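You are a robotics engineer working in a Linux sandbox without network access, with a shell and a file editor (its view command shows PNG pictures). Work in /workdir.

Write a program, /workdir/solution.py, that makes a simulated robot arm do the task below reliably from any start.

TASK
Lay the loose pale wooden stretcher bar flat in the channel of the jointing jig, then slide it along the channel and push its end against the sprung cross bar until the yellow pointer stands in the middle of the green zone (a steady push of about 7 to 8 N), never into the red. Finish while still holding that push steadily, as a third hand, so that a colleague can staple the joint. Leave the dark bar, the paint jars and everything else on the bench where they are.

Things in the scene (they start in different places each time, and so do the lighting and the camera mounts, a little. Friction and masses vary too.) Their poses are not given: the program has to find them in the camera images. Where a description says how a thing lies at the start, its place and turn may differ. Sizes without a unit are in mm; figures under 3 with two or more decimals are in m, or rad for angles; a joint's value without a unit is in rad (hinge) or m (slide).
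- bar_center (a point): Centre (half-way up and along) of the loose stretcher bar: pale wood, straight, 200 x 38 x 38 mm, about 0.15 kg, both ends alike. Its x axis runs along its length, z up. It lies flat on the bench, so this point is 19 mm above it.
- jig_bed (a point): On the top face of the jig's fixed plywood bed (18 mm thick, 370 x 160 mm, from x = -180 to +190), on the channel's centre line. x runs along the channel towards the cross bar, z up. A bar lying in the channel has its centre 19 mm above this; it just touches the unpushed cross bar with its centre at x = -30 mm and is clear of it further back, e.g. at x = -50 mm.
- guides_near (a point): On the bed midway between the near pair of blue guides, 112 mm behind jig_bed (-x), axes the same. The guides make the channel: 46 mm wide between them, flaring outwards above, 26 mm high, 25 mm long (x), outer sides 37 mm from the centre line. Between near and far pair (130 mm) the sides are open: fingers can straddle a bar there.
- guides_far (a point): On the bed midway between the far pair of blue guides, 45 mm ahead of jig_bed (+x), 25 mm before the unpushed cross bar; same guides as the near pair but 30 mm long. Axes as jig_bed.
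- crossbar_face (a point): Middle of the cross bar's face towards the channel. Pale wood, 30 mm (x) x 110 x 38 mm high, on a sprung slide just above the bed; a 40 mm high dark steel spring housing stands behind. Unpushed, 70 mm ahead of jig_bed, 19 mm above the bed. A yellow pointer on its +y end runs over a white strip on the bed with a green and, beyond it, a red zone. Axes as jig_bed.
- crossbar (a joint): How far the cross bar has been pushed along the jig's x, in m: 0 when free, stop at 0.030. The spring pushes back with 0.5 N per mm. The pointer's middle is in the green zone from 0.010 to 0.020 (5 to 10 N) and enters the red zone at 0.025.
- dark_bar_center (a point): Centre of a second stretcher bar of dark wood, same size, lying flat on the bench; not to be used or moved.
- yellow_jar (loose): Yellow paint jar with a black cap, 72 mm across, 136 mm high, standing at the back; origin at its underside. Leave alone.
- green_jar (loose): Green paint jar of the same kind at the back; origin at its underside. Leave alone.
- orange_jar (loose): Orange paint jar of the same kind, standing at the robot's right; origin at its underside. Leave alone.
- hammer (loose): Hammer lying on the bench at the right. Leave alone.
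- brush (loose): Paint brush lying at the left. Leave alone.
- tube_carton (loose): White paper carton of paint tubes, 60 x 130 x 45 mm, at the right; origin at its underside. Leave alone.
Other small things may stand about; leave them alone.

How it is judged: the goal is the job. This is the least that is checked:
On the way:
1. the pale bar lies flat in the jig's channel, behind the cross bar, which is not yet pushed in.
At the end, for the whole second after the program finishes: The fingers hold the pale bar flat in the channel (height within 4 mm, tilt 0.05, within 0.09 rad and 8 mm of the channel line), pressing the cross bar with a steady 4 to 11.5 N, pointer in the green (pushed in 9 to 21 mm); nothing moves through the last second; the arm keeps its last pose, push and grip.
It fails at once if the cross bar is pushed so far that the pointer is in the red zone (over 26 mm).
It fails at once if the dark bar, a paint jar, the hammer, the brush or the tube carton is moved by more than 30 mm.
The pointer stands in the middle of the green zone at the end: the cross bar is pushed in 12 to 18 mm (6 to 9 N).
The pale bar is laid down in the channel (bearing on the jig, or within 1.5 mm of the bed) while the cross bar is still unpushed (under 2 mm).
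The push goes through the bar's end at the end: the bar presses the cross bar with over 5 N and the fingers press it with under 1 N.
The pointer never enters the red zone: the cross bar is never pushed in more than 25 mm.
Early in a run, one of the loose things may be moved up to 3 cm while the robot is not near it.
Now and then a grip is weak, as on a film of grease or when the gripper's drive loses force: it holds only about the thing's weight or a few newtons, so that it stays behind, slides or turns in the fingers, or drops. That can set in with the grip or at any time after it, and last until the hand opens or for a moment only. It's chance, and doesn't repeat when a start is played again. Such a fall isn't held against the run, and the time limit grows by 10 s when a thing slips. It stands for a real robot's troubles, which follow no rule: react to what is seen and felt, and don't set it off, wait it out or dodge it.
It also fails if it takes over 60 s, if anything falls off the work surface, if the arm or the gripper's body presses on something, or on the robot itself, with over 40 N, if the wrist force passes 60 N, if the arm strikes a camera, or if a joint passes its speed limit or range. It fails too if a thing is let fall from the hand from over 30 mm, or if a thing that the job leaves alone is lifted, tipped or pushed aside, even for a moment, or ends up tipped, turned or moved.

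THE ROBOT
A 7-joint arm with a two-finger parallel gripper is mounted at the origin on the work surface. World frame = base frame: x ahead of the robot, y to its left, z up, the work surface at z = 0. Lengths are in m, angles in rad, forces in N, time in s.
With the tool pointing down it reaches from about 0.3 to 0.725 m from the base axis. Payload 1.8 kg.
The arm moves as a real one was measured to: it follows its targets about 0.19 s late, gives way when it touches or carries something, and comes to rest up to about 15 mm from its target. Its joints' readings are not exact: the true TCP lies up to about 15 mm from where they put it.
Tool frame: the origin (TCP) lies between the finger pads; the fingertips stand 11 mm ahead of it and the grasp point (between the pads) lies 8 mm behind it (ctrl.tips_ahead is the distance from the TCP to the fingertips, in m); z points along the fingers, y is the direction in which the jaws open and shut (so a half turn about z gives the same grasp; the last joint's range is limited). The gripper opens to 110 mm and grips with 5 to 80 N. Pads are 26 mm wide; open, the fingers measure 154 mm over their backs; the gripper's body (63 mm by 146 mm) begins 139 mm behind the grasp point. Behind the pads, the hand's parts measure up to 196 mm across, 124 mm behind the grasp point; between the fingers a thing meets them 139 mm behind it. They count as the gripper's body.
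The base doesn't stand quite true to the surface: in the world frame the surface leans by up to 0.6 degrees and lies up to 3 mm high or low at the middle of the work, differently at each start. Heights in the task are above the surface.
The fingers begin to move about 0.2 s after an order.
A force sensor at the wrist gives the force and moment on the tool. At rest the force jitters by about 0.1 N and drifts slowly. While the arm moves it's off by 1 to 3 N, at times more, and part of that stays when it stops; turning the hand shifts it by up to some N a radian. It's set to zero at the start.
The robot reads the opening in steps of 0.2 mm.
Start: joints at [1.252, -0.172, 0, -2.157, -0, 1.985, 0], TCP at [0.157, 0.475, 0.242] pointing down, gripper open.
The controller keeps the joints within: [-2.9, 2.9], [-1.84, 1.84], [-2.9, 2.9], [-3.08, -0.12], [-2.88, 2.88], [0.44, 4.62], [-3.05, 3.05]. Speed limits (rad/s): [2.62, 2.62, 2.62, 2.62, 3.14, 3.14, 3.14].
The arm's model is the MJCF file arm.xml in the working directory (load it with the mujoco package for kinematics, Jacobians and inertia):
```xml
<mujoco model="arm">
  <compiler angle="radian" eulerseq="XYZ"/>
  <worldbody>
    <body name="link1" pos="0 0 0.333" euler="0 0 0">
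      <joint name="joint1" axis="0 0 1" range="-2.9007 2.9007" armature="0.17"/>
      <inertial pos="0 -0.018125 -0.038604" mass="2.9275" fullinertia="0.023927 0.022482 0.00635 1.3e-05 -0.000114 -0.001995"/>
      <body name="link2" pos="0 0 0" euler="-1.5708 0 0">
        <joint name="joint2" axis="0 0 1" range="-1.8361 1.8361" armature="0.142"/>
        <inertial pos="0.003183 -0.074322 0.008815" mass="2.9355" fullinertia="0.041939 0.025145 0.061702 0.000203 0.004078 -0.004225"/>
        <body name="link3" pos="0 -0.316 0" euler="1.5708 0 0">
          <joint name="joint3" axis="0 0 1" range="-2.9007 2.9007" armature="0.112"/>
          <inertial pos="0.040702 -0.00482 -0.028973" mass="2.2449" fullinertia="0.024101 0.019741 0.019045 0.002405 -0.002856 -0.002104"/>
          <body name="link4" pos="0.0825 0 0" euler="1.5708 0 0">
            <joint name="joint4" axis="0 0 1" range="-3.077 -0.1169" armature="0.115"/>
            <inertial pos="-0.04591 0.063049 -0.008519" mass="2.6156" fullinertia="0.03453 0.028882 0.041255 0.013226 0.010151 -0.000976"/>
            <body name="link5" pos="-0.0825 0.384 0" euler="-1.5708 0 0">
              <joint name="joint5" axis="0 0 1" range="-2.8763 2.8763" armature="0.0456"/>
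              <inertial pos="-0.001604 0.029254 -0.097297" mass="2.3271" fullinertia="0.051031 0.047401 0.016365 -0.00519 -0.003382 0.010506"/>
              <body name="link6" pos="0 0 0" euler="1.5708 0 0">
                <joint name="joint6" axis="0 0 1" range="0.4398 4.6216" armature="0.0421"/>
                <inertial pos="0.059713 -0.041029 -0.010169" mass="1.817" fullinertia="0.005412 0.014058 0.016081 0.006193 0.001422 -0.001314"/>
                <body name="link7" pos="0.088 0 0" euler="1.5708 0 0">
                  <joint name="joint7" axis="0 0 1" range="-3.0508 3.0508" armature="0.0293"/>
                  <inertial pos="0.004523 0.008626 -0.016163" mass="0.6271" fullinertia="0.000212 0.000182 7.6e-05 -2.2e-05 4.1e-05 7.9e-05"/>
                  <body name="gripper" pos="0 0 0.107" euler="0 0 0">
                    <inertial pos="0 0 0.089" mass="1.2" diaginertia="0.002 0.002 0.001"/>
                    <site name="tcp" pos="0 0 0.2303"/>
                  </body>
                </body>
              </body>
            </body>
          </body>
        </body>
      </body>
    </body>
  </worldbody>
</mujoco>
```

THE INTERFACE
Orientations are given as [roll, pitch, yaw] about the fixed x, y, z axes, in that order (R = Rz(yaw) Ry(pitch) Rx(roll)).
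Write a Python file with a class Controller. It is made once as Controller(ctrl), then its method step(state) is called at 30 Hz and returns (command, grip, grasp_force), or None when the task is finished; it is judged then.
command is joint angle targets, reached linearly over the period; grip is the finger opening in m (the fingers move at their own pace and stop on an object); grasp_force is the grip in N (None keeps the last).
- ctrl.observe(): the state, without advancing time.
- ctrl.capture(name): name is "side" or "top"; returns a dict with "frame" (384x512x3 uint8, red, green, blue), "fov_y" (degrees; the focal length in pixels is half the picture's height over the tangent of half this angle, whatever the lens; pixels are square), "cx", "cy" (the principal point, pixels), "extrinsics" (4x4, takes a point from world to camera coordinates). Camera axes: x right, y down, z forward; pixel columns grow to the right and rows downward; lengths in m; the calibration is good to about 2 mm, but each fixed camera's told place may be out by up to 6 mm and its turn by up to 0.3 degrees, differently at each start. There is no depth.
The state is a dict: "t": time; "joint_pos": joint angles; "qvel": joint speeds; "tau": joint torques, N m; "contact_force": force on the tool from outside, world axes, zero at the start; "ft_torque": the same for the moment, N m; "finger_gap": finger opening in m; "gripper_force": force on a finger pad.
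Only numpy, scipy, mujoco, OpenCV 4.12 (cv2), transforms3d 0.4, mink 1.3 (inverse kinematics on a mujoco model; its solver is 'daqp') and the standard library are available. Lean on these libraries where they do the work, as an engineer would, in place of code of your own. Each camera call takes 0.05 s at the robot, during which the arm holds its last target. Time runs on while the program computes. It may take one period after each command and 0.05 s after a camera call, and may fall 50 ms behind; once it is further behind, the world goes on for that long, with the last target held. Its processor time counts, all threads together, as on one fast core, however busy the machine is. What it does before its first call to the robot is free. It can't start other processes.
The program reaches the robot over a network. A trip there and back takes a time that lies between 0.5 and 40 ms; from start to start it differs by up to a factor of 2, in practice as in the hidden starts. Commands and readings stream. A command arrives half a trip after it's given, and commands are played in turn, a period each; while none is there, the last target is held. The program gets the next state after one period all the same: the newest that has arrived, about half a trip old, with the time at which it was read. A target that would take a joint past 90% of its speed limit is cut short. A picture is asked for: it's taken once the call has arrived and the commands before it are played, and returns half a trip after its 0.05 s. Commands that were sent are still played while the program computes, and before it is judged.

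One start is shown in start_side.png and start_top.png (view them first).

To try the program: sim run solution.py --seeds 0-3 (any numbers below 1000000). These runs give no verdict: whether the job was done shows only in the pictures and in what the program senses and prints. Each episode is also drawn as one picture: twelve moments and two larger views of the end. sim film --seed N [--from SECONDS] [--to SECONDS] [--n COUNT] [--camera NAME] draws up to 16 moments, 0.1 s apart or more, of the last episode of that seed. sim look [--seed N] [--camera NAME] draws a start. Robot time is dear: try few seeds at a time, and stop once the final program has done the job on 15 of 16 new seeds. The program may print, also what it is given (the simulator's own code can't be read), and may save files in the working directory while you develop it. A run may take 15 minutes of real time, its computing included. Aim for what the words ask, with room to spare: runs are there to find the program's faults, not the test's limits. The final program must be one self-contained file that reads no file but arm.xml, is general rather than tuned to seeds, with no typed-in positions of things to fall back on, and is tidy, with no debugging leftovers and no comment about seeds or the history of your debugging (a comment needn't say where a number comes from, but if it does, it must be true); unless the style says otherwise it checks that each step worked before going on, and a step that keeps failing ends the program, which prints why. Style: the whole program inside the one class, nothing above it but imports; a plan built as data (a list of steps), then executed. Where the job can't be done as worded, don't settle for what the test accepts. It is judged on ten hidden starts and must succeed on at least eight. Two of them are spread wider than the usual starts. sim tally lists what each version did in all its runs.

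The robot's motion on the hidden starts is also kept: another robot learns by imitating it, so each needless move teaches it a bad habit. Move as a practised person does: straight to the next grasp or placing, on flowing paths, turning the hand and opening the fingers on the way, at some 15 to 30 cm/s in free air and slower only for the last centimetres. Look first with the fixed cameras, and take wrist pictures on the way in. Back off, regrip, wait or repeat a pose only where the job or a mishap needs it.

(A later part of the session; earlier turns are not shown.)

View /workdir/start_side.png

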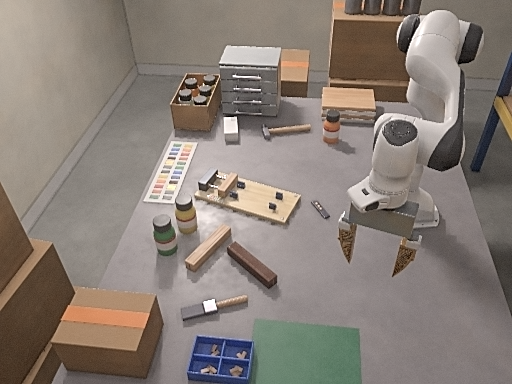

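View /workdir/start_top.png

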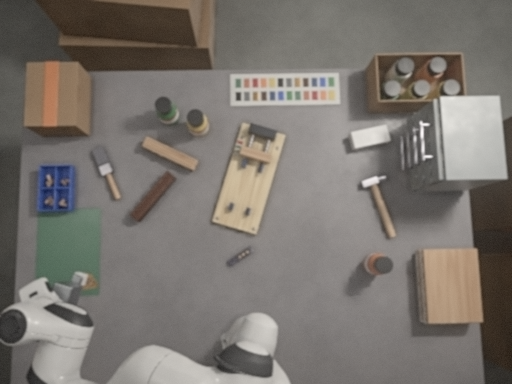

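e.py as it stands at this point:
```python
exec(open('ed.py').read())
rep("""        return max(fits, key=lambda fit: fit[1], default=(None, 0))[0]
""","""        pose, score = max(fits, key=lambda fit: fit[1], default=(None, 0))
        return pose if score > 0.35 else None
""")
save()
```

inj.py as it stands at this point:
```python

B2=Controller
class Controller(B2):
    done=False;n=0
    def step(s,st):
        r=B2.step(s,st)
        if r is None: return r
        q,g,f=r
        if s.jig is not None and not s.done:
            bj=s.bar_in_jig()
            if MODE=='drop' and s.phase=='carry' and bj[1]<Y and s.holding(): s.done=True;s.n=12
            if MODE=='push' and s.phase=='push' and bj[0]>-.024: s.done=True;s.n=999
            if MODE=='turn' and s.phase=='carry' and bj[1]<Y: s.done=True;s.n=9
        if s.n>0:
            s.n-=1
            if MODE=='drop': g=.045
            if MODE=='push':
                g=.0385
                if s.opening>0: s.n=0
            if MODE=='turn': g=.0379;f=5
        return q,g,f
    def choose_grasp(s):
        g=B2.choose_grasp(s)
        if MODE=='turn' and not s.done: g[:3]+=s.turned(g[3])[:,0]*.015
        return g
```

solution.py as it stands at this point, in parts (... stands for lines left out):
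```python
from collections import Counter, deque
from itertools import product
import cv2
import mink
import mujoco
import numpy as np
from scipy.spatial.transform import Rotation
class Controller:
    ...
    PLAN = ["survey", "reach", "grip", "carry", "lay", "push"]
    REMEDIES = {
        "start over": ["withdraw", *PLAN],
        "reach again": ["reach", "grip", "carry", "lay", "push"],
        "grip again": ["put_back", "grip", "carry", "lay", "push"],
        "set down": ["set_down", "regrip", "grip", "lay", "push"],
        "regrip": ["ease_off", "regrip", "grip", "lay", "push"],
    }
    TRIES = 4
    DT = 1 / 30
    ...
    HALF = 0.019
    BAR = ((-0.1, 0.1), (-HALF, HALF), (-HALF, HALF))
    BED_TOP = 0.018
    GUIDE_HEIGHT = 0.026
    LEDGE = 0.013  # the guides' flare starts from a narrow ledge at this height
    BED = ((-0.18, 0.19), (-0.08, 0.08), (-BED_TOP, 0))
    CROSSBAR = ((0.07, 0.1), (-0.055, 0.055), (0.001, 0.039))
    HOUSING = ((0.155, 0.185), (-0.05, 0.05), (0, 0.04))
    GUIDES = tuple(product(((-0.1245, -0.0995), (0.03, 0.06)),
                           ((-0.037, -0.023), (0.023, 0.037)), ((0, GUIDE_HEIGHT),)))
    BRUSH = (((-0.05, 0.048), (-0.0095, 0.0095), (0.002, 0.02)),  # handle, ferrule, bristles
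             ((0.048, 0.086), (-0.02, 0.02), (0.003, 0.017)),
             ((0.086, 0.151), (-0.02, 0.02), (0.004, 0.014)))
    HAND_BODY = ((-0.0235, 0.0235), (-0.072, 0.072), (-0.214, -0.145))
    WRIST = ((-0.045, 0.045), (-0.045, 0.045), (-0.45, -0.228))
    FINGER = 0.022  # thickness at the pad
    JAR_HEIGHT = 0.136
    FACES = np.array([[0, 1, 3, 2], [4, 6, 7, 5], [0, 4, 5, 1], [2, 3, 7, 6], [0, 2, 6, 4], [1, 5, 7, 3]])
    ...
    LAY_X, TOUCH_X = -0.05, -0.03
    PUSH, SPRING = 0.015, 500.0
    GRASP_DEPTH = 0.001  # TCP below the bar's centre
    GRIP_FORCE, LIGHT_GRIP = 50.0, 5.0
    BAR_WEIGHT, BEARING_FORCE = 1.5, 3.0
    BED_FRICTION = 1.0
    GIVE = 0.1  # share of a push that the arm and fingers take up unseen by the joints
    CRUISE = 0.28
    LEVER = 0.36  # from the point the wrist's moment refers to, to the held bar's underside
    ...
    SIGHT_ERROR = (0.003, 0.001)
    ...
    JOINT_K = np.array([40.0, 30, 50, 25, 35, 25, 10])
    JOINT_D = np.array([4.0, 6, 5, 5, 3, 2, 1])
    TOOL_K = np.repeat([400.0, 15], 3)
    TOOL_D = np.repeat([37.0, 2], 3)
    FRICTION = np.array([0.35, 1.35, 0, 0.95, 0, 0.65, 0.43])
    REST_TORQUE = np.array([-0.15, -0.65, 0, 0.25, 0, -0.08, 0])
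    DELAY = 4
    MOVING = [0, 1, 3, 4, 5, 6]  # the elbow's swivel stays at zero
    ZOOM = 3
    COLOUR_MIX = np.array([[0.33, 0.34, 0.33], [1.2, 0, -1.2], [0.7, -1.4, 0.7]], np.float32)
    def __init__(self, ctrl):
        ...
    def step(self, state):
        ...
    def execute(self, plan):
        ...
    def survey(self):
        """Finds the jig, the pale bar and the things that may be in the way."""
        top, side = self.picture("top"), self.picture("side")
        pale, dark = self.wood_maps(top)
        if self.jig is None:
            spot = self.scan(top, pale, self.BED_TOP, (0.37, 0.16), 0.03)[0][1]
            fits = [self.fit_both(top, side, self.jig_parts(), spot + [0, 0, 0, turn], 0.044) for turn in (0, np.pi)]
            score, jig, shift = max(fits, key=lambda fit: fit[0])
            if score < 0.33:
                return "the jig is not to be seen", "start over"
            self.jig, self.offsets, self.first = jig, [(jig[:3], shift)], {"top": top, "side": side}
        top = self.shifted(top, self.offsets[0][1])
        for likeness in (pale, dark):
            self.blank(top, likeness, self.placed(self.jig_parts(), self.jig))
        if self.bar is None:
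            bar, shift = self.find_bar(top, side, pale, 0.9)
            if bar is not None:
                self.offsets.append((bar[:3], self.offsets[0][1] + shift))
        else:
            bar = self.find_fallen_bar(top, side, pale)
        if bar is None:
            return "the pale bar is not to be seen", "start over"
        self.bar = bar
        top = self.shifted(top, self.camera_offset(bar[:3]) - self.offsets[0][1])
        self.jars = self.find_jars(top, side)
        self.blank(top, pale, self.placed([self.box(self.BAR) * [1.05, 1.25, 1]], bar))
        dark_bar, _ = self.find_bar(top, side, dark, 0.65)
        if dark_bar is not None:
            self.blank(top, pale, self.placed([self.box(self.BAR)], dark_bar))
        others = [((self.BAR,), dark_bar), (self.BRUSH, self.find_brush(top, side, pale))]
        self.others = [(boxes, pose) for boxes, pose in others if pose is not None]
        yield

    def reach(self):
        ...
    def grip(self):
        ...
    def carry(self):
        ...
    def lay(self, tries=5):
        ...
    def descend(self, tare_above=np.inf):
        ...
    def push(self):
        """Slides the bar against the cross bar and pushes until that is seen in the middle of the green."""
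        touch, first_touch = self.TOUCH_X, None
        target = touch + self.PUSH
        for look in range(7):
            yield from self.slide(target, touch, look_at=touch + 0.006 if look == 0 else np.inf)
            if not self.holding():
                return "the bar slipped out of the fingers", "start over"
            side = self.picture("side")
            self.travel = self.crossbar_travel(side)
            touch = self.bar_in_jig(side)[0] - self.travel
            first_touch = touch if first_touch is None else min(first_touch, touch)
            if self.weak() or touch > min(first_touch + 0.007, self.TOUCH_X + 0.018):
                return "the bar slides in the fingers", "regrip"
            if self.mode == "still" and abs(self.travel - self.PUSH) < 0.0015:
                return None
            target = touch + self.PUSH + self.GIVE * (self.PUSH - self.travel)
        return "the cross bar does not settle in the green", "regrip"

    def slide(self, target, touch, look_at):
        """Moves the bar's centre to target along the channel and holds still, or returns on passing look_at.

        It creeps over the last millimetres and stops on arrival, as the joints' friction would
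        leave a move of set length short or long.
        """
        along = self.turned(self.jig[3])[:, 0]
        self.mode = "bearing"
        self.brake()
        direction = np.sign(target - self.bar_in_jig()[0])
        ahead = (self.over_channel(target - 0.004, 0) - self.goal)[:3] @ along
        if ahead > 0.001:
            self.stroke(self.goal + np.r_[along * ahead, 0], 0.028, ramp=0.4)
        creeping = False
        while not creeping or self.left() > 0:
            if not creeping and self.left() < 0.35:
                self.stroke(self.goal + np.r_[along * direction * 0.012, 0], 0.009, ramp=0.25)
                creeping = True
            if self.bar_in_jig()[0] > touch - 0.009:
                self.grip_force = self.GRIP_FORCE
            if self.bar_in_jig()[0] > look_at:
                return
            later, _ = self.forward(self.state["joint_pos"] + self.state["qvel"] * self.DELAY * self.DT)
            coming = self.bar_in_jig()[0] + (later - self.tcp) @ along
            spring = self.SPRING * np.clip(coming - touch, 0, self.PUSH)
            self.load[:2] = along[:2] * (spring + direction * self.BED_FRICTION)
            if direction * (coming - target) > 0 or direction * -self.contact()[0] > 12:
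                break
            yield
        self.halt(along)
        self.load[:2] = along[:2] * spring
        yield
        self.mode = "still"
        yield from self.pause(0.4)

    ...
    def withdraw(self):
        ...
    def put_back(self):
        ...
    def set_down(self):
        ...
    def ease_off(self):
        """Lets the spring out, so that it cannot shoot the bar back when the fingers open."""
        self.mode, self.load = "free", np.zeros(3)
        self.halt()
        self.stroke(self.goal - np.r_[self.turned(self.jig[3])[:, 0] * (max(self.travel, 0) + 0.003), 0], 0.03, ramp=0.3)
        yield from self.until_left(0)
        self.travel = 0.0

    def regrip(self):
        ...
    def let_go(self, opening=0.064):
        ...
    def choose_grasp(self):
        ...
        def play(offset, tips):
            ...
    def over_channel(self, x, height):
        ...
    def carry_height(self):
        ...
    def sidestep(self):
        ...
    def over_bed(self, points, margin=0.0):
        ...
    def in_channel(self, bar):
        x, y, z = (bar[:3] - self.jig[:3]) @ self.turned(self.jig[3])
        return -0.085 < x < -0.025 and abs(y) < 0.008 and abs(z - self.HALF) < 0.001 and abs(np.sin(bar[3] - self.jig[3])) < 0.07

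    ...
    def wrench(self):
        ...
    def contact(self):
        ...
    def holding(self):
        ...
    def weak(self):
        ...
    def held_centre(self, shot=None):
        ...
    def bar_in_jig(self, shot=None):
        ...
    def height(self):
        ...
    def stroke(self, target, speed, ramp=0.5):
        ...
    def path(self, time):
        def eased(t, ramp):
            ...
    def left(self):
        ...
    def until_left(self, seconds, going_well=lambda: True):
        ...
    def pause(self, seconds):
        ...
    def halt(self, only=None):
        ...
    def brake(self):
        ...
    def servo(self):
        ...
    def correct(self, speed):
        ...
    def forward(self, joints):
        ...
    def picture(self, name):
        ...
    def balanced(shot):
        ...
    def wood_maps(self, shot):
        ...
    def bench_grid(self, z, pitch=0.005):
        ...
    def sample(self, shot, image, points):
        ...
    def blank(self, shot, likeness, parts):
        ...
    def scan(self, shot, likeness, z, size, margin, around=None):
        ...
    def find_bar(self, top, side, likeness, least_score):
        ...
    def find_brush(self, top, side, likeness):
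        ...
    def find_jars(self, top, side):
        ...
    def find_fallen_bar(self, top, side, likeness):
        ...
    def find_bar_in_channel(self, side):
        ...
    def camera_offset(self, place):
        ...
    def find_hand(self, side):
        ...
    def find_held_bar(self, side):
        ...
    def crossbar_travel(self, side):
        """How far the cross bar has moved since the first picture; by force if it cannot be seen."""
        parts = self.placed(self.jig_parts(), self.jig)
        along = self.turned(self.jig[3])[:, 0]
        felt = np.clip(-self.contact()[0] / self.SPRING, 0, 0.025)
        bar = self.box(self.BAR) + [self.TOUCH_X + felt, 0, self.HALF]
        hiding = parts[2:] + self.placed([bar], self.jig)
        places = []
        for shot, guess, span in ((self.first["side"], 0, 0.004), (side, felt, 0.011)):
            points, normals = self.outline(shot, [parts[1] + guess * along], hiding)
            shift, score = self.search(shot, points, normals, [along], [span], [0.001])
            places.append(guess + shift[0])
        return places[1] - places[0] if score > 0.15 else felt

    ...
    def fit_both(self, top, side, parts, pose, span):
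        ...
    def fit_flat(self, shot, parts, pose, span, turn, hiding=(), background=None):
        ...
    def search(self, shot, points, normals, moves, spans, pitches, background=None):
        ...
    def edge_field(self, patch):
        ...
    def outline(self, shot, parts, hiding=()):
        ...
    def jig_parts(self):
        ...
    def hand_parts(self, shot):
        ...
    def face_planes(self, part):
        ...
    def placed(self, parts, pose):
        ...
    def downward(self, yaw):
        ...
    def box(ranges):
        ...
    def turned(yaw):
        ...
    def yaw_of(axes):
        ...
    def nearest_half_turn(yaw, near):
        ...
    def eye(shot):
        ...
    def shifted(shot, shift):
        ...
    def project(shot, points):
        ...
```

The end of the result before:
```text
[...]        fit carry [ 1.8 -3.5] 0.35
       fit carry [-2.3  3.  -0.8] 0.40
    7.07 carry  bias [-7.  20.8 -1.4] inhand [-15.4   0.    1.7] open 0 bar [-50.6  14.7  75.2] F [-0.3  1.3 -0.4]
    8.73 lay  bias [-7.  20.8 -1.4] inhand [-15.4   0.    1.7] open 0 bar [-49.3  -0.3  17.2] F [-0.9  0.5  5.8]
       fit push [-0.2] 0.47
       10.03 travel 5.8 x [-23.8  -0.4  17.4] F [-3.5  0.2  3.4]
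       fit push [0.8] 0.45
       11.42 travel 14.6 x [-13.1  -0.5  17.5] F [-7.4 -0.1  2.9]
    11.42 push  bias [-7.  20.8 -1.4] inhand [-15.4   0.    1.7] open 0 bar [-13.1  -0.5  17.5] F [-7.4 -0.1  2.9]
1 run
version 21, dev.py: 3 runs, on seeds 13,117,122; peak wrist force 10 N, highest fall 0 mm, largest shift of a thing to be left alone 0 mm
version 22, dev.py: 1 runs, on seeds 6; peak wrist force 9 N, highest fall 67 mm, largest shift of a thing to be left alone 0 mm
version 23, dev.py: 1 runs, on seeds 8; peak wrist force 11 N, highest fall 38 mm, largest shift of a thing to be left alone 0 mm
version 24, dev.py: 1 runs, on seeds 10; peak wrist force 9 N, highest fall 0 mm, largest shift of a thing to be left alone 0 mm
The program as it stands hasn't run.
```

```bash
cd /workdir; python - <<'E'
import pickle,numpy as np
np.set_printoptions(precision=1,suppress=True,linewidth=200)
L=pickle.load(open('data/run8.pkl','rb'))['log']
for l in L[::2]:
    if 16.2<l['t']<19.5: print('%.2f'%l['t'],l['phase'],l['mode'],'%.1f %.1f'%(l['finger_gap']*1e3,l['gripper_force']),l['bj']*1e3,l['contact_force']-l['tare'],l['trim'][:3]*1e3)
E
```

```text
16.27 reach free 78.0 0.0 [-46.3   3.9  21.9] [-0.8  0.9 -0.2] [-0.7 -2.1  2.1]
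16.33 grip free 78.0 0.0 [-46.2   3.6  20.2] [0.2 0.1 1.6] [-0.7 -2.3  1.4]
16.40 grip free 78.0 0.0 [-46.3   3.4  19.6] [-0.3  0.   1.4] [-0.8 -2.3  0.8]
16.47 grip free 78.0 0.0 [-46.4   3.2  19.6] [0.2 0.  1.9] [-0.9 -2.4  0.1]
16.53 grip free 77.4 0.0 [-46.5   3.1  19.6] [ 0.  -0.1  1.8] [-0.9 -2.4 -0.6]
16.60 grip free 60.9 0.0 [-46.6   2.9  19.6] [-0.  -0.   1.6] [-1.  -2.4 -1.3]
16.67 grip free 36.4 47.6 [-46.5  -0.6  20.1] [ 4.1 -4.6  2.7] [-1.1 -2.  -2. ]
16.73 lay free 36.4 49.3 [-46.8  -5.4  19.1] [-0.1 -1.2  0.4] [-1.2 -0.5 -2.9]
16.80 lay free 36.2 49.4 [-47.5  -5.8  18.7] [-0.6 -1.4  4.7] [-1.2 -0.5 -2.9]
16.87 lay free 36.2 49.4 [-47.2  -5.3  18.7] [-0.6 -1.6  4. ] [-1.3 -0.6 -2.9]
16.93 push bearing 37.9 3.4 [-47.2  -5.4  18.7] [0.1 0.7 0.7] [-1.3 -0.6 -2.9]
17.00 push bearing 37.9 4.9 [-47.4  -5.8  18.7] [-0.  -0.1  0.3] [-1.4 -0.6 -3.2]
17.07 push bearing 37.9 4.9 [-47.8  -6.3  18.5] [0.5 1.1 3.8] [-1.3 -0.6 -3.8]
17.13 push bearing 37.9 5.0 [-47.8  -6.4  18.5] [-0.8  0.8  4.2] [-1.3 -0.6 -3.9]
17.20 push bearing 37.9 5.0 [-47.8  -6.4  18.4] [-1.4  0.7  4.6] [-1.2 -0.5 -3.9]
17.27 push bearing 37.9 5.0 [-47.8  -6.5  18.4] [-2.3  0.6  5.7] [-1.1 -0.3 -3.9]
17.33 push bearing 37.9 5.0 [-47.3  -6.8  18.4] [-2.   0.4  4.9] [-0.7 -0.2 -3.9]
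17.40 push bearing 37.9 5.0 [-46.1  -7.5  18.4] [-1.8  0.6  5.1] [-0.4 -0.  -3.9]
17.47 push bearing 37.9 5.0 [-44.6  -8.2  18.4] [-2.1  0.2  5.2] [ 0.1  0.1 -3.9]
17.53 push bearing 38.1 5.0 [-43.1  -8.5  18.4] [-2.7  0.3  5.7] [ 0.6  0.2 -3.9]
17.60 push bearing 38.1 5.0 [-41.4  -8.6  18.4] [-2.9  0.2  5.4] [ 1.2  0.4 -3.9]
17.67 push bearing 37.9 5.0 [-39.3  -8.6  17.9] [-1.   0.2  2.1] [ 1.7  0.5 -3.9]
17.73 push bearing 37.2 13.6 [-37.2  -8.5  16.7] [-0.8  0.4  2.5] [ 2.2  0.7 -4. ]
17.80 push bearing 37.4 12.1 [-35.1  -8.3  15.5] [-0.9  0.2  1.8] [ 2.7  0.8 -4.2]
17.87 push bearing 37.4 12.1 [-33.1  -8.2  14.4] [-1.4  0.6  1.9] [ 3.1  0.9 -4.5]
17.93 push bearing 37.4 12.1 [-31.1  -8.1  13.6] [-1.2 -0.1  2. ] [ 3.5  1.  -4.8]
18.00 push bearing 36.0 51.2 [-29.   -7.9  13. ] [-3.1  0.5  5.8] [ 3.8  1.1 -5. ]
18.07 push bearing 35.8 49.9 [-26.6  -7.6  13.1] [-0.7  0.6  0.6] [ 4.1  1.1 -5.1]
18.13 push bearing 35.8 49.9 [-23.4  -7.2  13.2] [-0.9  0.1  0.6] [ 4.2  1.2 -5.4]
18.28 push still 35.8 49.9 [-13.1  -6.5  14.2] [-0.7 -0.   0.4] [ 4.2  1.2 -5.7]
18.35 push still 35.8 49.9 [-10.4  -6.2  14.2] [-1.5  0.1  2.5] [ 4.2  1.2 -5.7]
18.42 push still 35.8 49.9 [-9.6 -6.2 14.2] [-3.4 -0.1 -0.3] [ 4.2  1.2 -5.7]
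18.48 push still 35.8 49.9 [-8.8 -6.2 14.3] [-3.5 -0.5 -0.2] [ 4.2  1.2 -5.7]
18.55 push still 35.8 49.9 [-8.6 -6.2 14.3] [-3.7 -0.2  0.1] [ 4.2  1.2 -5.7]
18.62 push still 35.8 49.9 [-8.6 -6.2 14.3] [-3.7 -0.2  0. ] [ 4.2  1.2 -5.7]
18.68 ease_off free 35.8 49.9 [-8.6 -6.2 14.3] [-3.6 -0.1  0. ] [ 4.2  1.2 -5.7]
18.82 ease_off free 35.8 49.9 [-8.6 -6.2 14.3] [-3.7 -0.1 -0. ] [ 4.2  1.2 -5.7]
18.89 ease_off free 35.8 49.9 [-8.7 -6.1 14.1] [-2.6  0.   3.2] [ 4.2  1.2 -5.7]
18.96 ease_off free 35.8 49.9 [-8.9 -6.  13.9] [-1.6 -0.1  3.5] [ 4.3  1.2 -5.7]
19.02 ease_off free 35.8 49.9 [-9.3 -5.9 13.6] [-1.3 -0.4  3.7] [ 4.4  1.1 -5.5]
19.09 ease_off free 35.8 49.9 [-9.9 -5.8 13.3] [-1.  -0.2  4.1] [ 4.5  1.1 -5.4]
19.16 ease_off free 35.8 49.9 [-10.3  -5.8  13.1] [-0.6 -0.3  3.9] [ 4.4  1.  -5.1]
19.23 ease_off free 35.8 49.9 [-10.7  -5.8  13.1] [-0.5 -0.1  3.9] [ 4.   0.8 -4.9]
19.29 ease_off free 35.8 49.9 [-10.9  -5.8  13.1] [-0.7 -0.1  4. ] [ 3.3  0.6 -4.7]
19.36 regrip free 35.8 49.9 [-10.9  -5.8  13.1] [-0.6 -0.1  4. ] [ 2.3  0.3 -4.4]
19.43 regrip free 35.8 49.9 [-10.9  -5.8  13.1] [-0.6  0.   4. ] [ 1.2 -0.1 -4.2]
19.49 regrip free 35.8 49.9 [-11.   -5.8  13.1] [-0.2  0.1  4.3] [ 0.  -0.4 -4. ]
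```

```bash
cd /workdir; sed -i 's/s.done=True;s.n=9$/s.done=True;s.n=18/; s/\[:,0\]\*.015/[:,0]*.045/; s/g=.0379;f=5/g=0;f=5/' inj.py; . fn.sh; inj turn 0.3 10; sim film --seed 10 --from 4 --to 14 --n 12
```

```text
seed 10: ran (16.81 s, 0.3 s of it while the program computed)
    0.47 survey  bias [0. 0. 0.] inhand [0. 0. 0.] open 110
       fit reach [ 5.5 -4.1] 0.36
       fit reach [ 1.6 -1.6 -9.6] 0.42
       fit reach [-0.6 -0.6  6.4] 0.54
       fit reach [0.6 0.6 0. ] 0.48
    3.39 reach  bias [-9.1  8.8 -2.6] inhand [0. 0. 0.] open 78
    3.86 grip  bias [-9.1  8.8 -2.6] inhand [-45.6   0.    1.7] open 0
       fit carry [ 2.3 -4.2] 0.37
       fit carry [   1.    11.6 -119.2] 0.39
    6.83 carry ('the bar has slid or turned in the fingers', 'set down') bias [-5.1 18.9 -1.6] inhand [-45.6   0.    1.7] open 0 bar [-50.6  14.5  88.6] F [0. 0. 0.]
    Step 'carry' failed: the bar has slid or turned in the fingers. Remedy: set down.
    10.30 lay  bias [-5.1 18.9 -1.6] inhand [-45.6   0.    1.7] open 0 bar [-47.9  -0.7  17.8] F [-2.3  0.8  9.1]
    10.30 set_down  bias [-5.1 18.9 -1.6] inhand [-45.6   0.    1.7] open 0
       fit regrip [2.  0.5] 0.37
    12.02 regrip  bias [-5.1 18.9 -1.6] inhand [-45.6   0.    1.7] open 64
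    12.45 grip  bias [-5.1 18.9 -1.6] inhand [-1.5 -0.  -0.5] open 0
    12.62 lay  bias [-5.1 18.9 -1.6] inhand [-1.5 -0.  -0.5] open 0 bar [-48.   -0.4  19. ] F [-0.  -0.2  2.2]
       fit push [0.] 0.46
       13.85 travel 5.9 x [-23.3  -0.5  19.1] F [-3.4 -0.5  4. ]
       fit push [-1.] 0.45
       15.32 travel 14.6 x [-12.2  -0.6  19.2] F [-8.3 -0.7  3.9]
    15.32 push  bias [-5.1 18.9 -1.6] inhand [-1.5 -0.  -0.5] open 0 bar [-12.2  -0.6  19.2] F [-8.3 -0.7  3.9]
1 run
picture: /workdir/pics/part_0_10.png
```

View /workdir/pics/part_0_10.png

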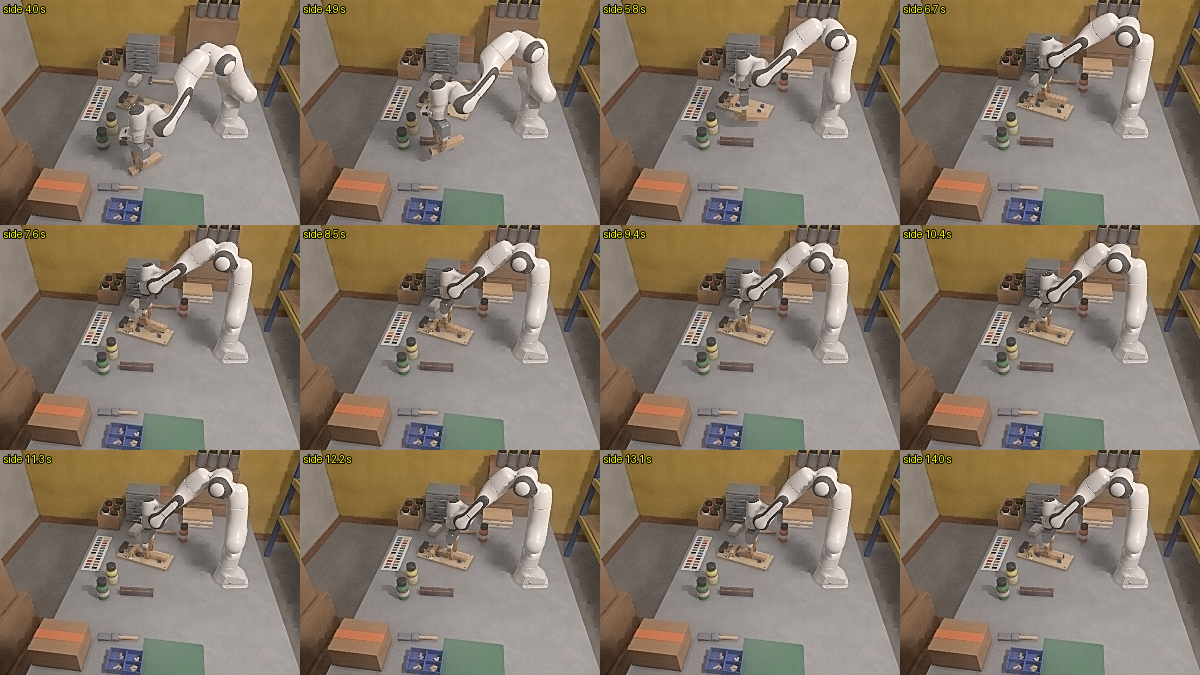

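```bash
cd /workdir; cat > e.py <<'E'
exec(open('ed.py').read())
rep("""abs(self.travel - self.PUSH) < 0.0015:
""","""abs(self.travel - self.PUSH) < 0.0015:
                print(f"Holding: cross bar seen {1000 * self.travel:.1f} mm in, {-self.contact()[0]:.1f} N felt.")
""")
rep("""        self.stroke(self.goal - np.r_[self.turned(self.jig[3])[:, 0] * (max(self.travel, 0) + 0.003), 0], 0.03, ramp=0.3)
""","""        along = self.turned(self.jig[3])[:, 0]
        self.stroke(self.goal - np.r_[along * (max(self.travel, 0) + 0.003), 0], 0.03, ramp=0.3)
""")
rep("""        return -0.085 < x < -0.025 and abs(y) < 0.008 and abs(z - self.HALF) < 0.001 and abs(np.sin(bar[3] - self.jig[3])) < 0.07
""","""        in_line = abs(y) < 0.008 and abs(np.sin(bar[3] - self.jig[3])) < 0.07
        return in_line and -0.085 < x < -0.025 and abs(z - self.HALF) < 0.001
""")
rep("""            fits = [self.fit_both(top, side, self.jig_parts(), spot + [0, 0, 0, turn], 0.044) for turn in (0, np.pi)]
""","""            fits = [self.fit_both(top, side, self.jig_parts(), pose, 0.044) for pose in (spot, spot + [0, 0, 0, np.pi])]
""")
save()
E
python e.py; awk 'length>120{print FILENAME": "FNR}' solution.py; tail -4 solution.py; python -m pyflakes solution.py 2>&1 | head; grep -n -i "seed" solution.py
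python - <<'E'
import re
s=open('/workdir/solution.py').read()
for n in re.findall(r'def (\w+)',s)+re.findall(r'\b([A-Z_]{3,})\b',s):
    if len(re.findall(r'\b'+n+r'\b',s))<2: print('unused?',n)
E
sim run solution.py --seeds 200-207
```

```text
solution.py: 410
    def project(shot, points):
        local = points @ shot["extrinsics"][:3, :3].T + shot["extrinsics"][:3, 3]
        focal = shot["frame"].shape[0] / 2 / np.tan(np.radians(shot["fov_y"]) / 2)
        return focal * local[..., :2] / local[..., 2:] + [shot["cx"], shot["cy"]]
unused? __init__
unused? TCP
unused? MORPH_OPEN
unused? INTER_CUBIC
seed 200: ran (13.74 s, 0.36 s of it while the program computed)
  peaks (forces smoothed over 0.04 s; joint_speed as a share of its limit): {'wrist_N': 9.81, 'joint_speed': 0.23}
  printed:
    Holding: cross bar seen 14.4 mm in, 6.5 N felt.
seed 201: ran (15.01 s, 0.34 s of it while the program computed)
  peaks (forces smoothed over 0.04 s; joint_speed as a share of its limit): {'wrist_N': 9.58, 'joint_speed': 0.2}
  printed:
    Holding: cross bar seen 13.7 mm in, 6.8 N felt.
seed 202: ran (12.05 s, 0.29 s of it while the program computed)
  peaks (forces smoothed over 0.04 s; joint_speed as a share of its limit): {'wrist_N': 8.77, 'joint_speed': 0.25}
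  printed:
    Holding: cross bar seen 16.0 mm in, 7.4 N felt.
seed 203: ran (12.7 s, 0.28 s of it while the program computed)
  peaks (forces smoothed over 0.04 s; joint_speed as a share of its limit): {'wrist_N': 7.36, 'joint_speed': 0.24}
  printed:
    Holding: cross bar seen 15.0 mm in, 6.8 N felt.
seed 204: ran (13.65 s, 0.33 s of it while the program computed)
  peaks (forces smoothed over 0.04 s; joint_speed as a share of its limit): {'wrist_N': 7.96, 'joint_speed': 0.37}
  printed:
    Holding: cross bar seen 13.5 mm in, 7.2 N felt.
seed 205: ran (17.52 s, 0.25 s of it while the program computed)
  peaks (forces smoothed over 0.04 s; joint_speed as a share of its limit): {'wrist_N': 10.54, 'joint_speed': 0.25}
  printed:
    Step 'carry' failed: the grip is weak. Remedy: grip again.
    Holding: cross bar seen 16.4 mm in, 9.5 N felt.
seed 206: ran (13.52 s, 0.31 s of it while the program computed)
  peaks (forces smoothed over 0.04 s; joint_speed as a share of its limit): {'wrist_N': 10.8, 'joint_speed': 0.25}
  printed:
    Holding: cross bar seen 14.6 mm in, 7.9 N felt.
seed 207: ran (12.17 s, 0.38 s of it while the program computed)
  peaks (forces smoothed over 0.04 s; joint_speed as a share of its limit): {'wrist_N': 9.61, 'joint_speed': 0.29}
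  printed:
    Holding: cross bar seen 15.0 mm in, 8.4 N felt.
seed 200 drawn, picture: /workdir/pics/film_87_200.png
seed 201 drawn, picture: /workdir/pics/film_87_201.png
seed 202 drawn, picture: /workdir/pics/film_87_202.png
seed 203 drawn, picture: /workdir/pics/film_87_203.png
seed 204 drawn, picture: /workdir/pics/film_87_204.png
seed 205 drawn, picture: /workdir/pics/film_87_205.png
seed 206 drawn, picture: /workdir/pics/film_87_206.png
seed 207 drawn, picture: /workdir/pics/film_87_207.png
8 run
```

```bash
cd /workdir; sim run solution.py --seeds 208-215 | grep -v drawn; sim tally | tail -3; ls pics | grep -E "_2(0|1)[0-9].png"
```

```text
seed 208: ran (12.91 s, 0.36 s of it while the program computed)
  peaks (forces smoothed over 0.04 s; joint_speed as a share of its limit): {'wrist_N': 8.15, 'joint_speed': 0.25}
  printed:
    Holding: cross bar seen 14.4 mm in, 7.3 N felt.
seed 209: ran (12.87 s, 0.32 s of it while the program computed)
  peaks (forces smoothed over 0.04 s; joint_speed as a share of its limit): {'wrist_N': 8.93, 'joint_speed': 0.24}
  printed:
    Holding: cross bar seen 14.9 mm in, 7.7 N felt.
seed 210: ran (15.35 s, 0.33 s of it while the program computed)
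  peaks (forces smoothed over 0.04 s; joint_speed as a share of its limit): {'wrist_N': 9.53, 'joint_speed': 0.25}
  printed:
    Holding: cross bar seen 14.9 mm in, 7.4 N felt.
seed 211: ran (12.12 s, 0.28 s of it while the program computed)
  peaks (forces smoothed over 0.04 s; joint_speed as a share of its limit): {'wrist_N': 8.37, 'joint_speed': 0.23}
  printed:
    Holding: cross bar seen 14.7 mm in, 7.0 N felt.
seed 212: ran (14.7 s, 0.28 s of it while the program computed)
  peaks (forces smoothed over 0.04 s; joint_speed as a share of its limit): {'wrist_N': 9.62, 'joint_speed': 0.22}
  printed:
    Holding: cross bar seen 13.7 mm in, 7.4 N felt.
seed 213: ran (12.78 s, 0.33 s of it while the program computed)
  peaks (forces smoothed over 0.04 s; joint_speed as a share of its limit): {'wrist_N': 10.56, 'joint_speed': 0.21}
  printed:
    Holding: cross bar seen 16.4 mm in, 9.0 N felt.
seed 214: ran (13.81 s, 0.33 s of it while the program computed)
  peaks (forces smoothed over 0.04 s; joint_speed as a share of its limit): {'wrist_N': 10.6, 'joint_speed': 0.41}
  printed:
    Holding: cross bar seen 14.1 mm in, 7.8 N felt.
seed 215: ran (14.07 s, 0.41 s of it while the program computed)
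  peaks (forces smoothed over 0.04 s; joint_speed as a share of its limit): {'wrist_N': 9.36, 'joint_speed': 0.24}
  printed:
    Holding: cross bar seen 14.8 mm in, 7.5 N felt.
8 run
version 24, dev.py: 1 runs, on seeds 10; peak wrist force 9 N, highest fall 0 mm, largest shift of a thing to be left alone 0 mm
version 25, dev.py: 1 runs, on seeds 10; peak wrist force 10 N, highest fall 0 mm, largest shift of a thing to be left alone 0 mm
version 26, solution.py as it stands: 16 runs, on seeds 200-215; peak wrist force 11 N, highest fall 0 mm, largest shift of a thing to be left alone 0 mm
film_87_200.png
film_87_201.png
film_87_202.png
film_87_203.png
film_87_204.png
film_87_205.png
film_87_206.png
film_87_207.png
film_95_208.png
film_95_209.png
film_95_210.png
film_95_211.png
film_95_212.png
film_95_213.png
film_95_214.png
film_95_215.png
```

```bash
cd /workdir; python - <<'E'
import cv2,glob,numpy as np
ims=[]
for f in sorted(glob.glob('pics/film_87_2*.png')+glob.glob('pics/film_95_2*.png')):
    im=cv2.imread(f);r=im[850:950,780:970].astype(np.float32)
    w=((r[...,2]-r[...,0])>45)&(r[...,2]>140)
    w=cv2.boxFilter(w.astype(np.float32),-1,(101,41),borderType=cv2.BORDER_CONSTANT);y,x=np.unravel_index(cv2.GaussianBlur(w,(0,0),5).argmax(),w.shape)
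    c=cv2.resize(im[850+y-38:850+y+30,780+x-65:780+x+55],None,fx=7,fy=7,interpolation=cv2.INTER_CUBIC)
    cv2.putText(c,f[-7:-4],(5,25),0,.9,(0,255,255),2);ims.append(c)
for k in (0,1): cv2.imwrite(f'pics/e{k}.png',np.vstack([np.hstack(ims[i:i+2]) for i in range(8*k,8*k+8,2)]))
E
```

View /workdir/pics/e0.png

View /workdir/pics/e1.png

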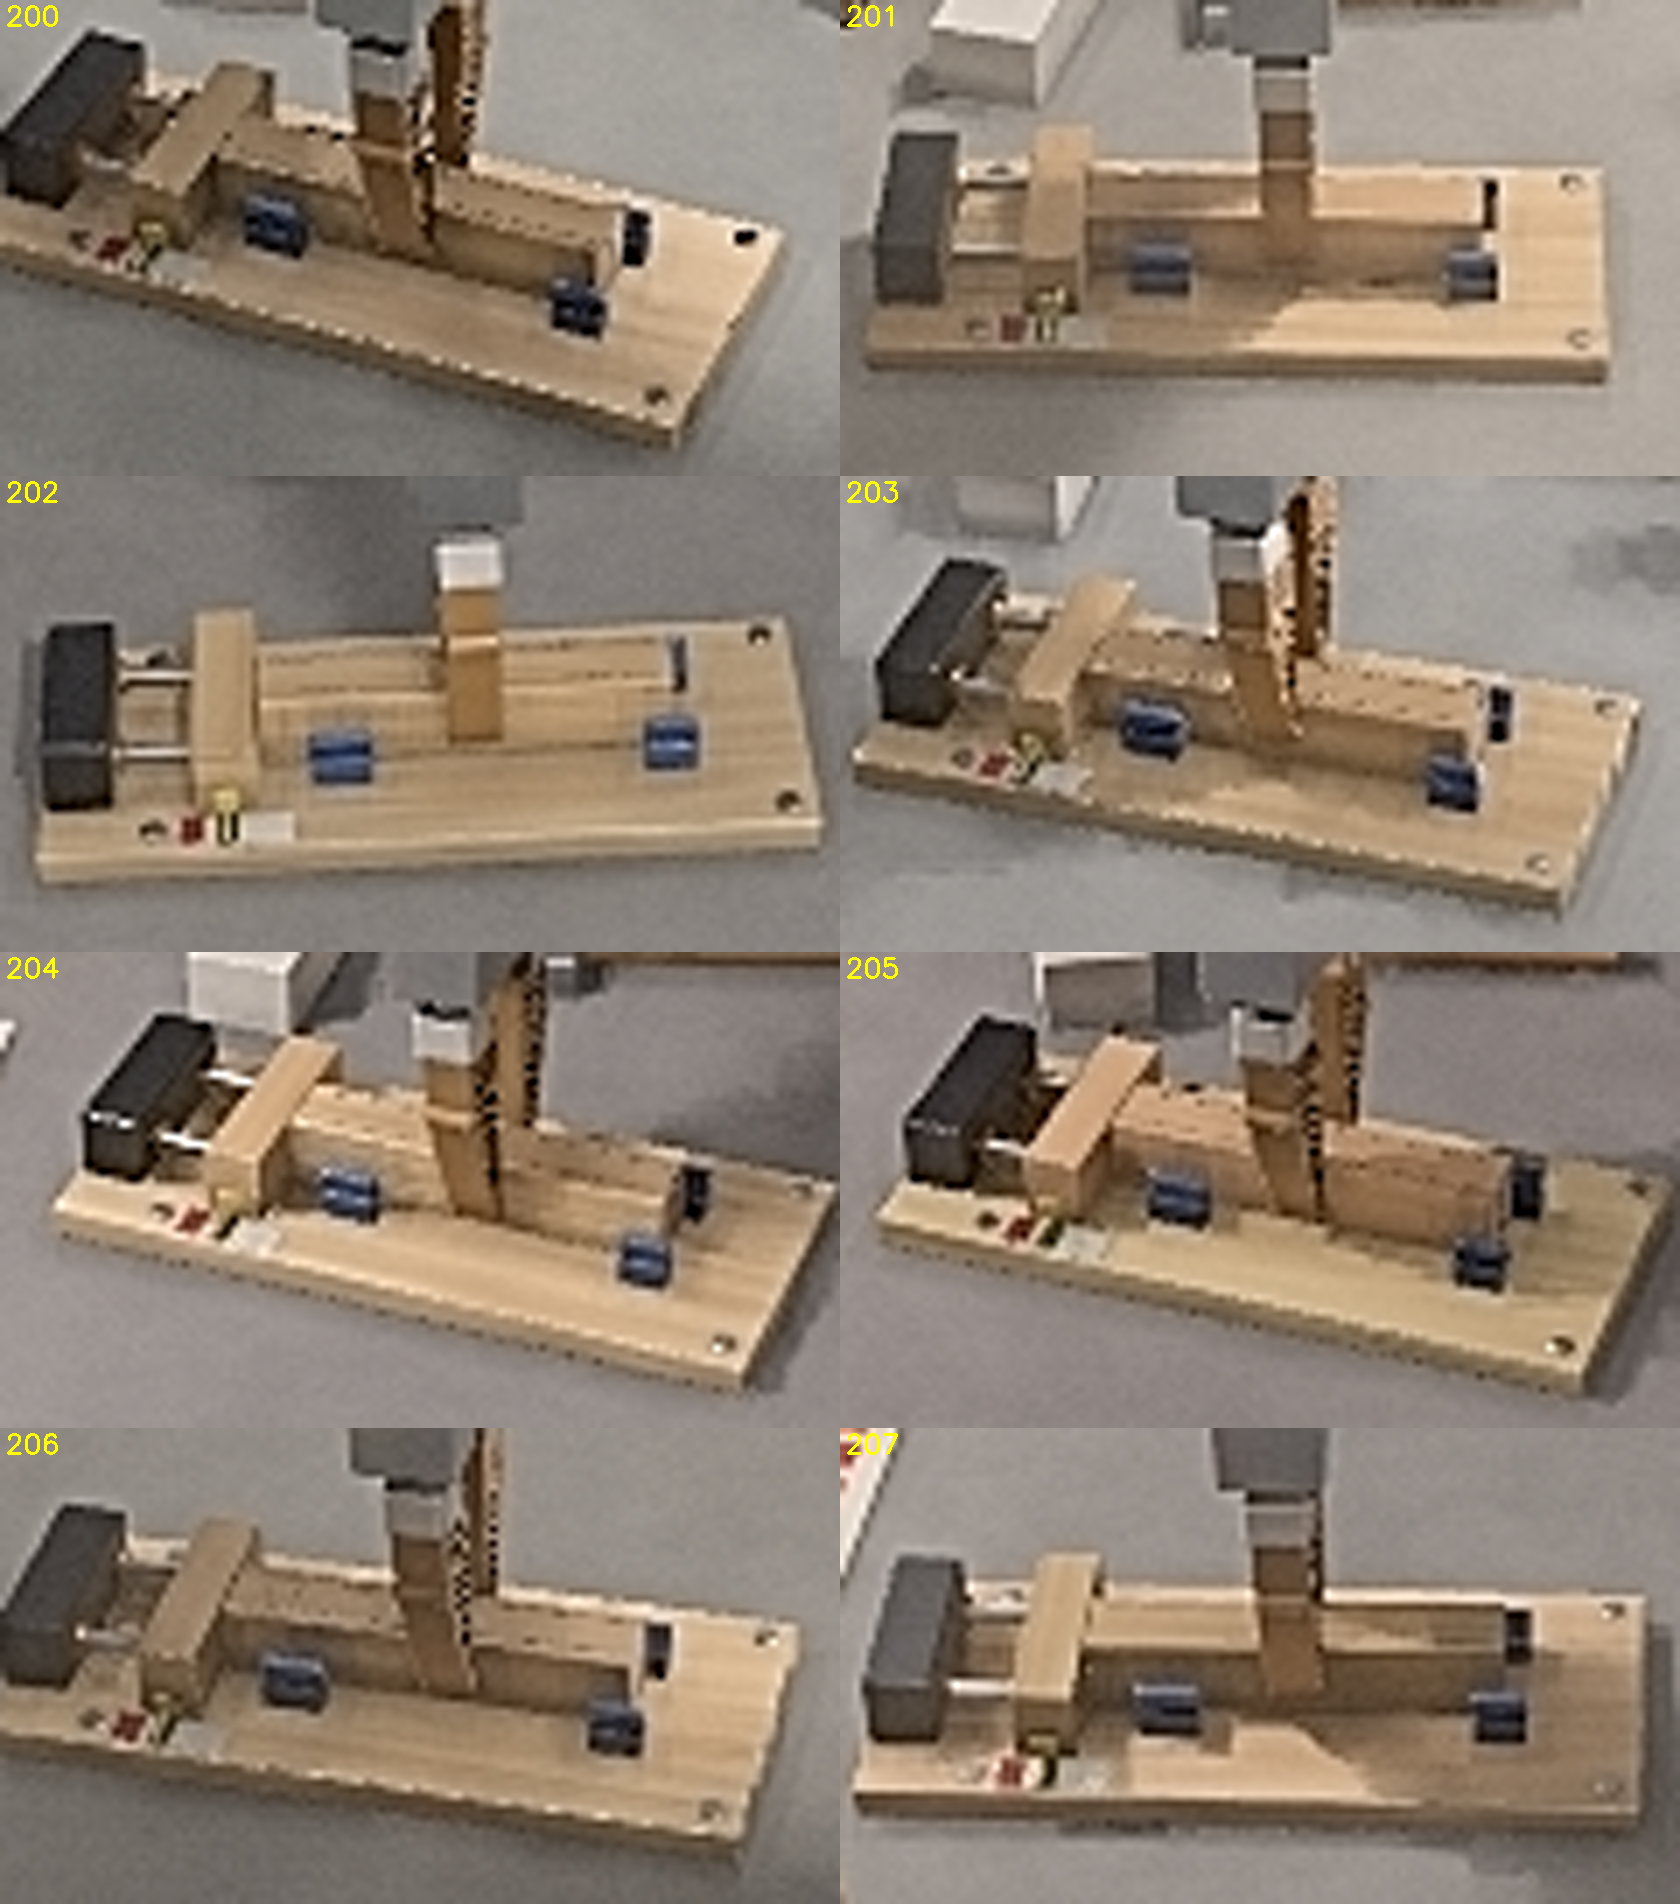

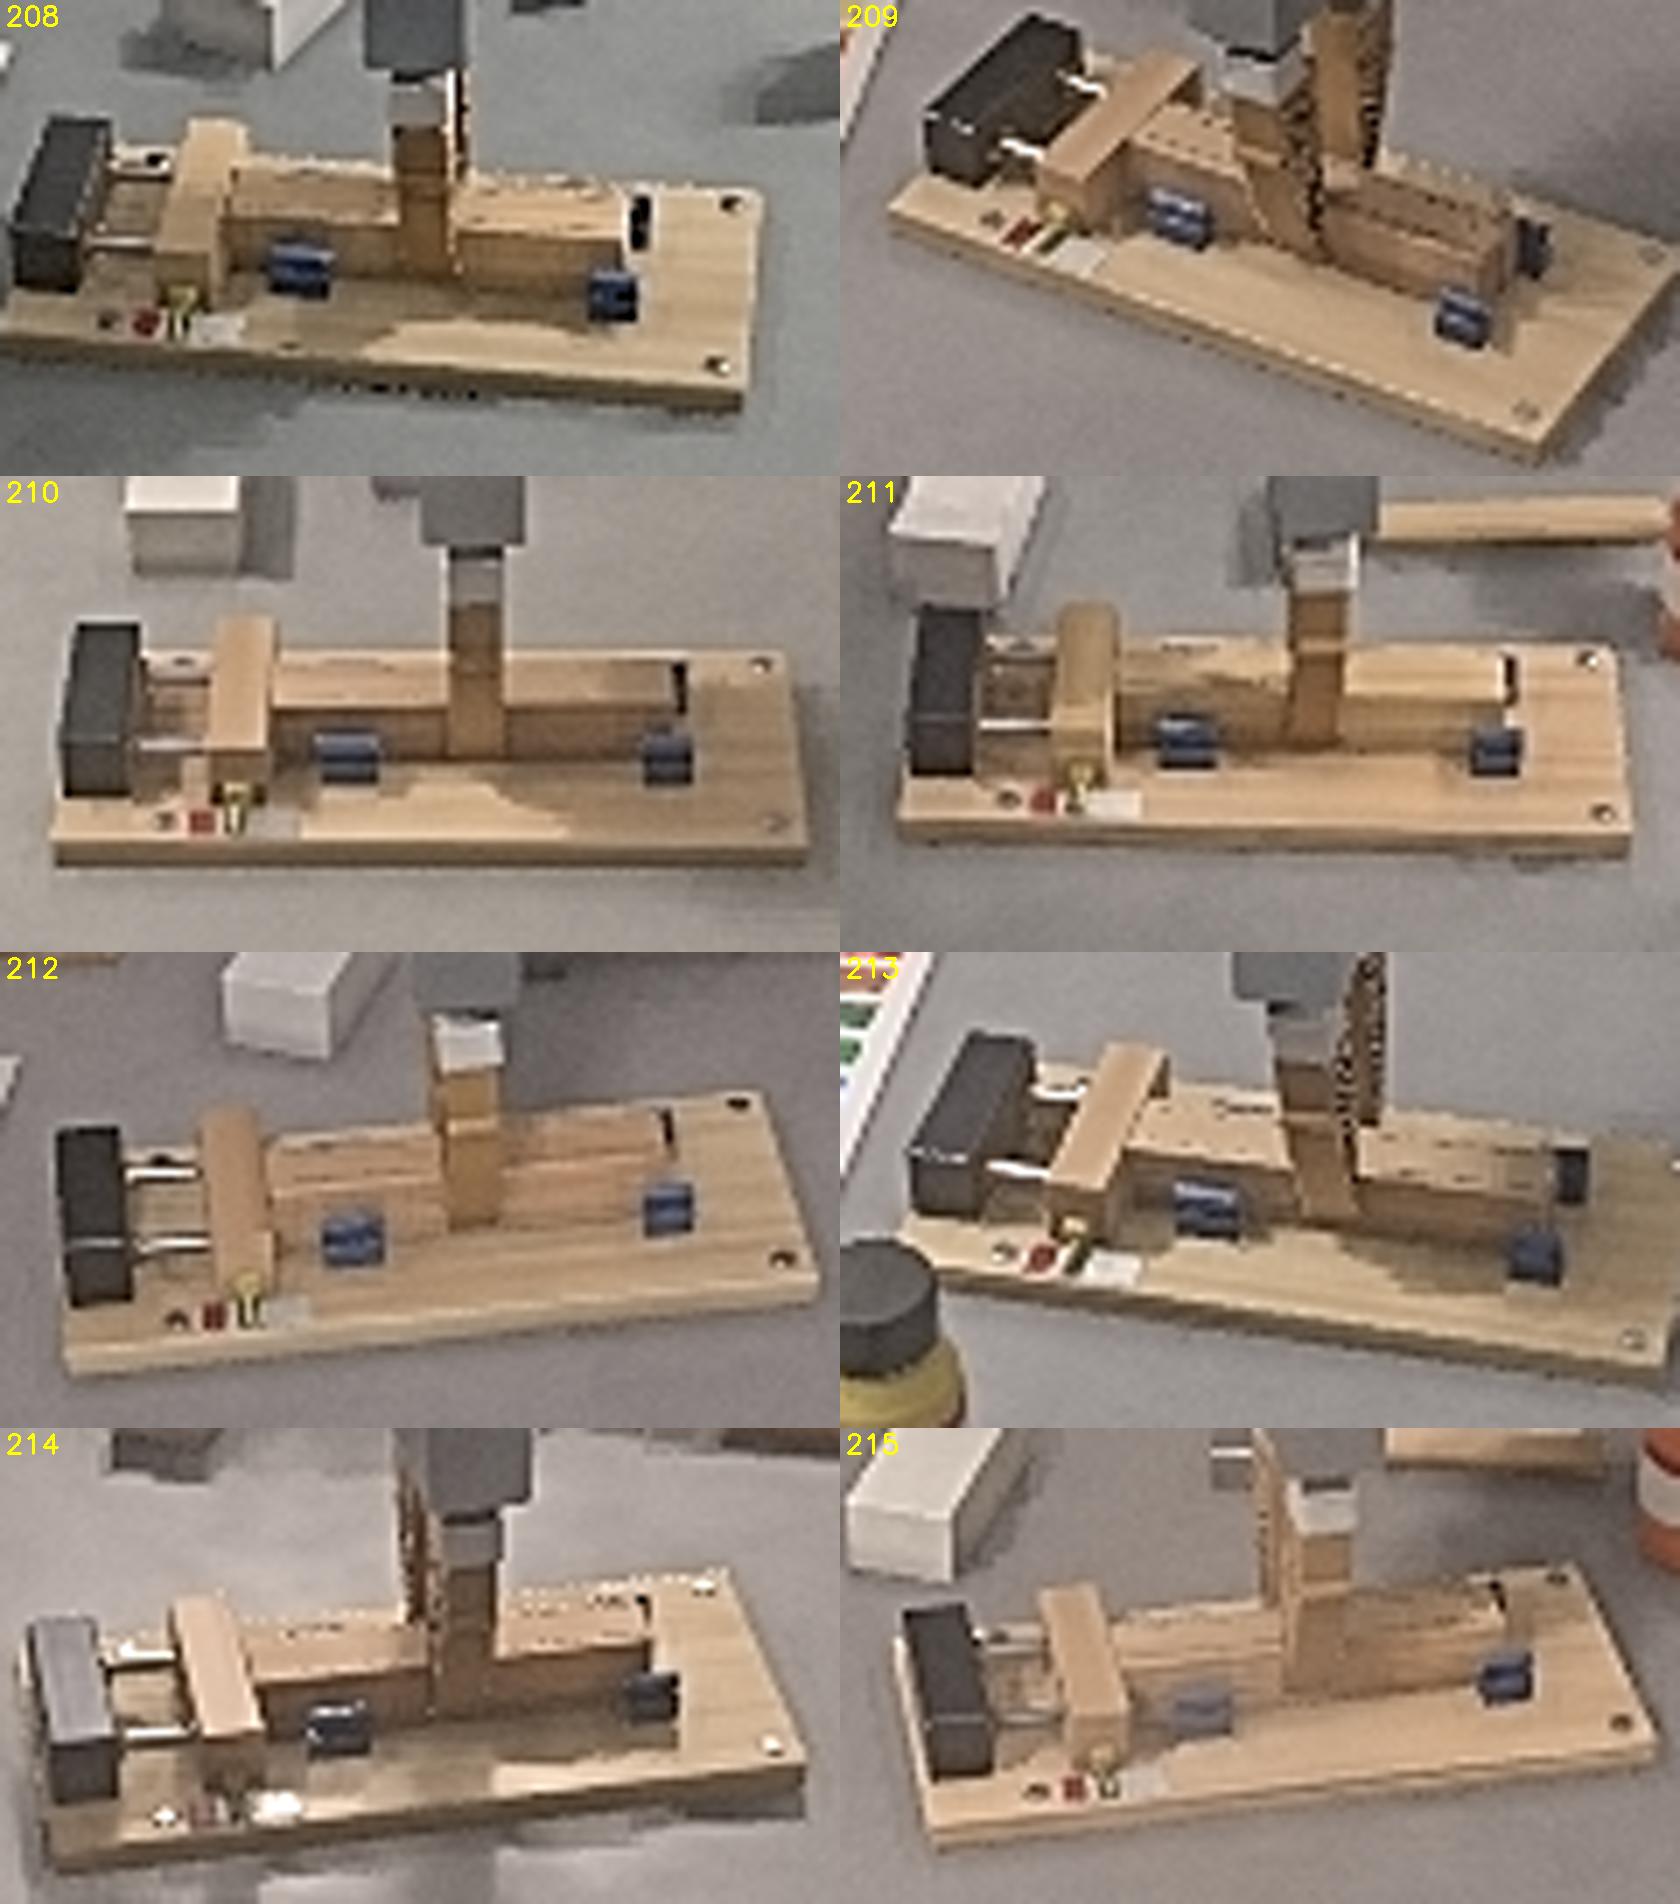

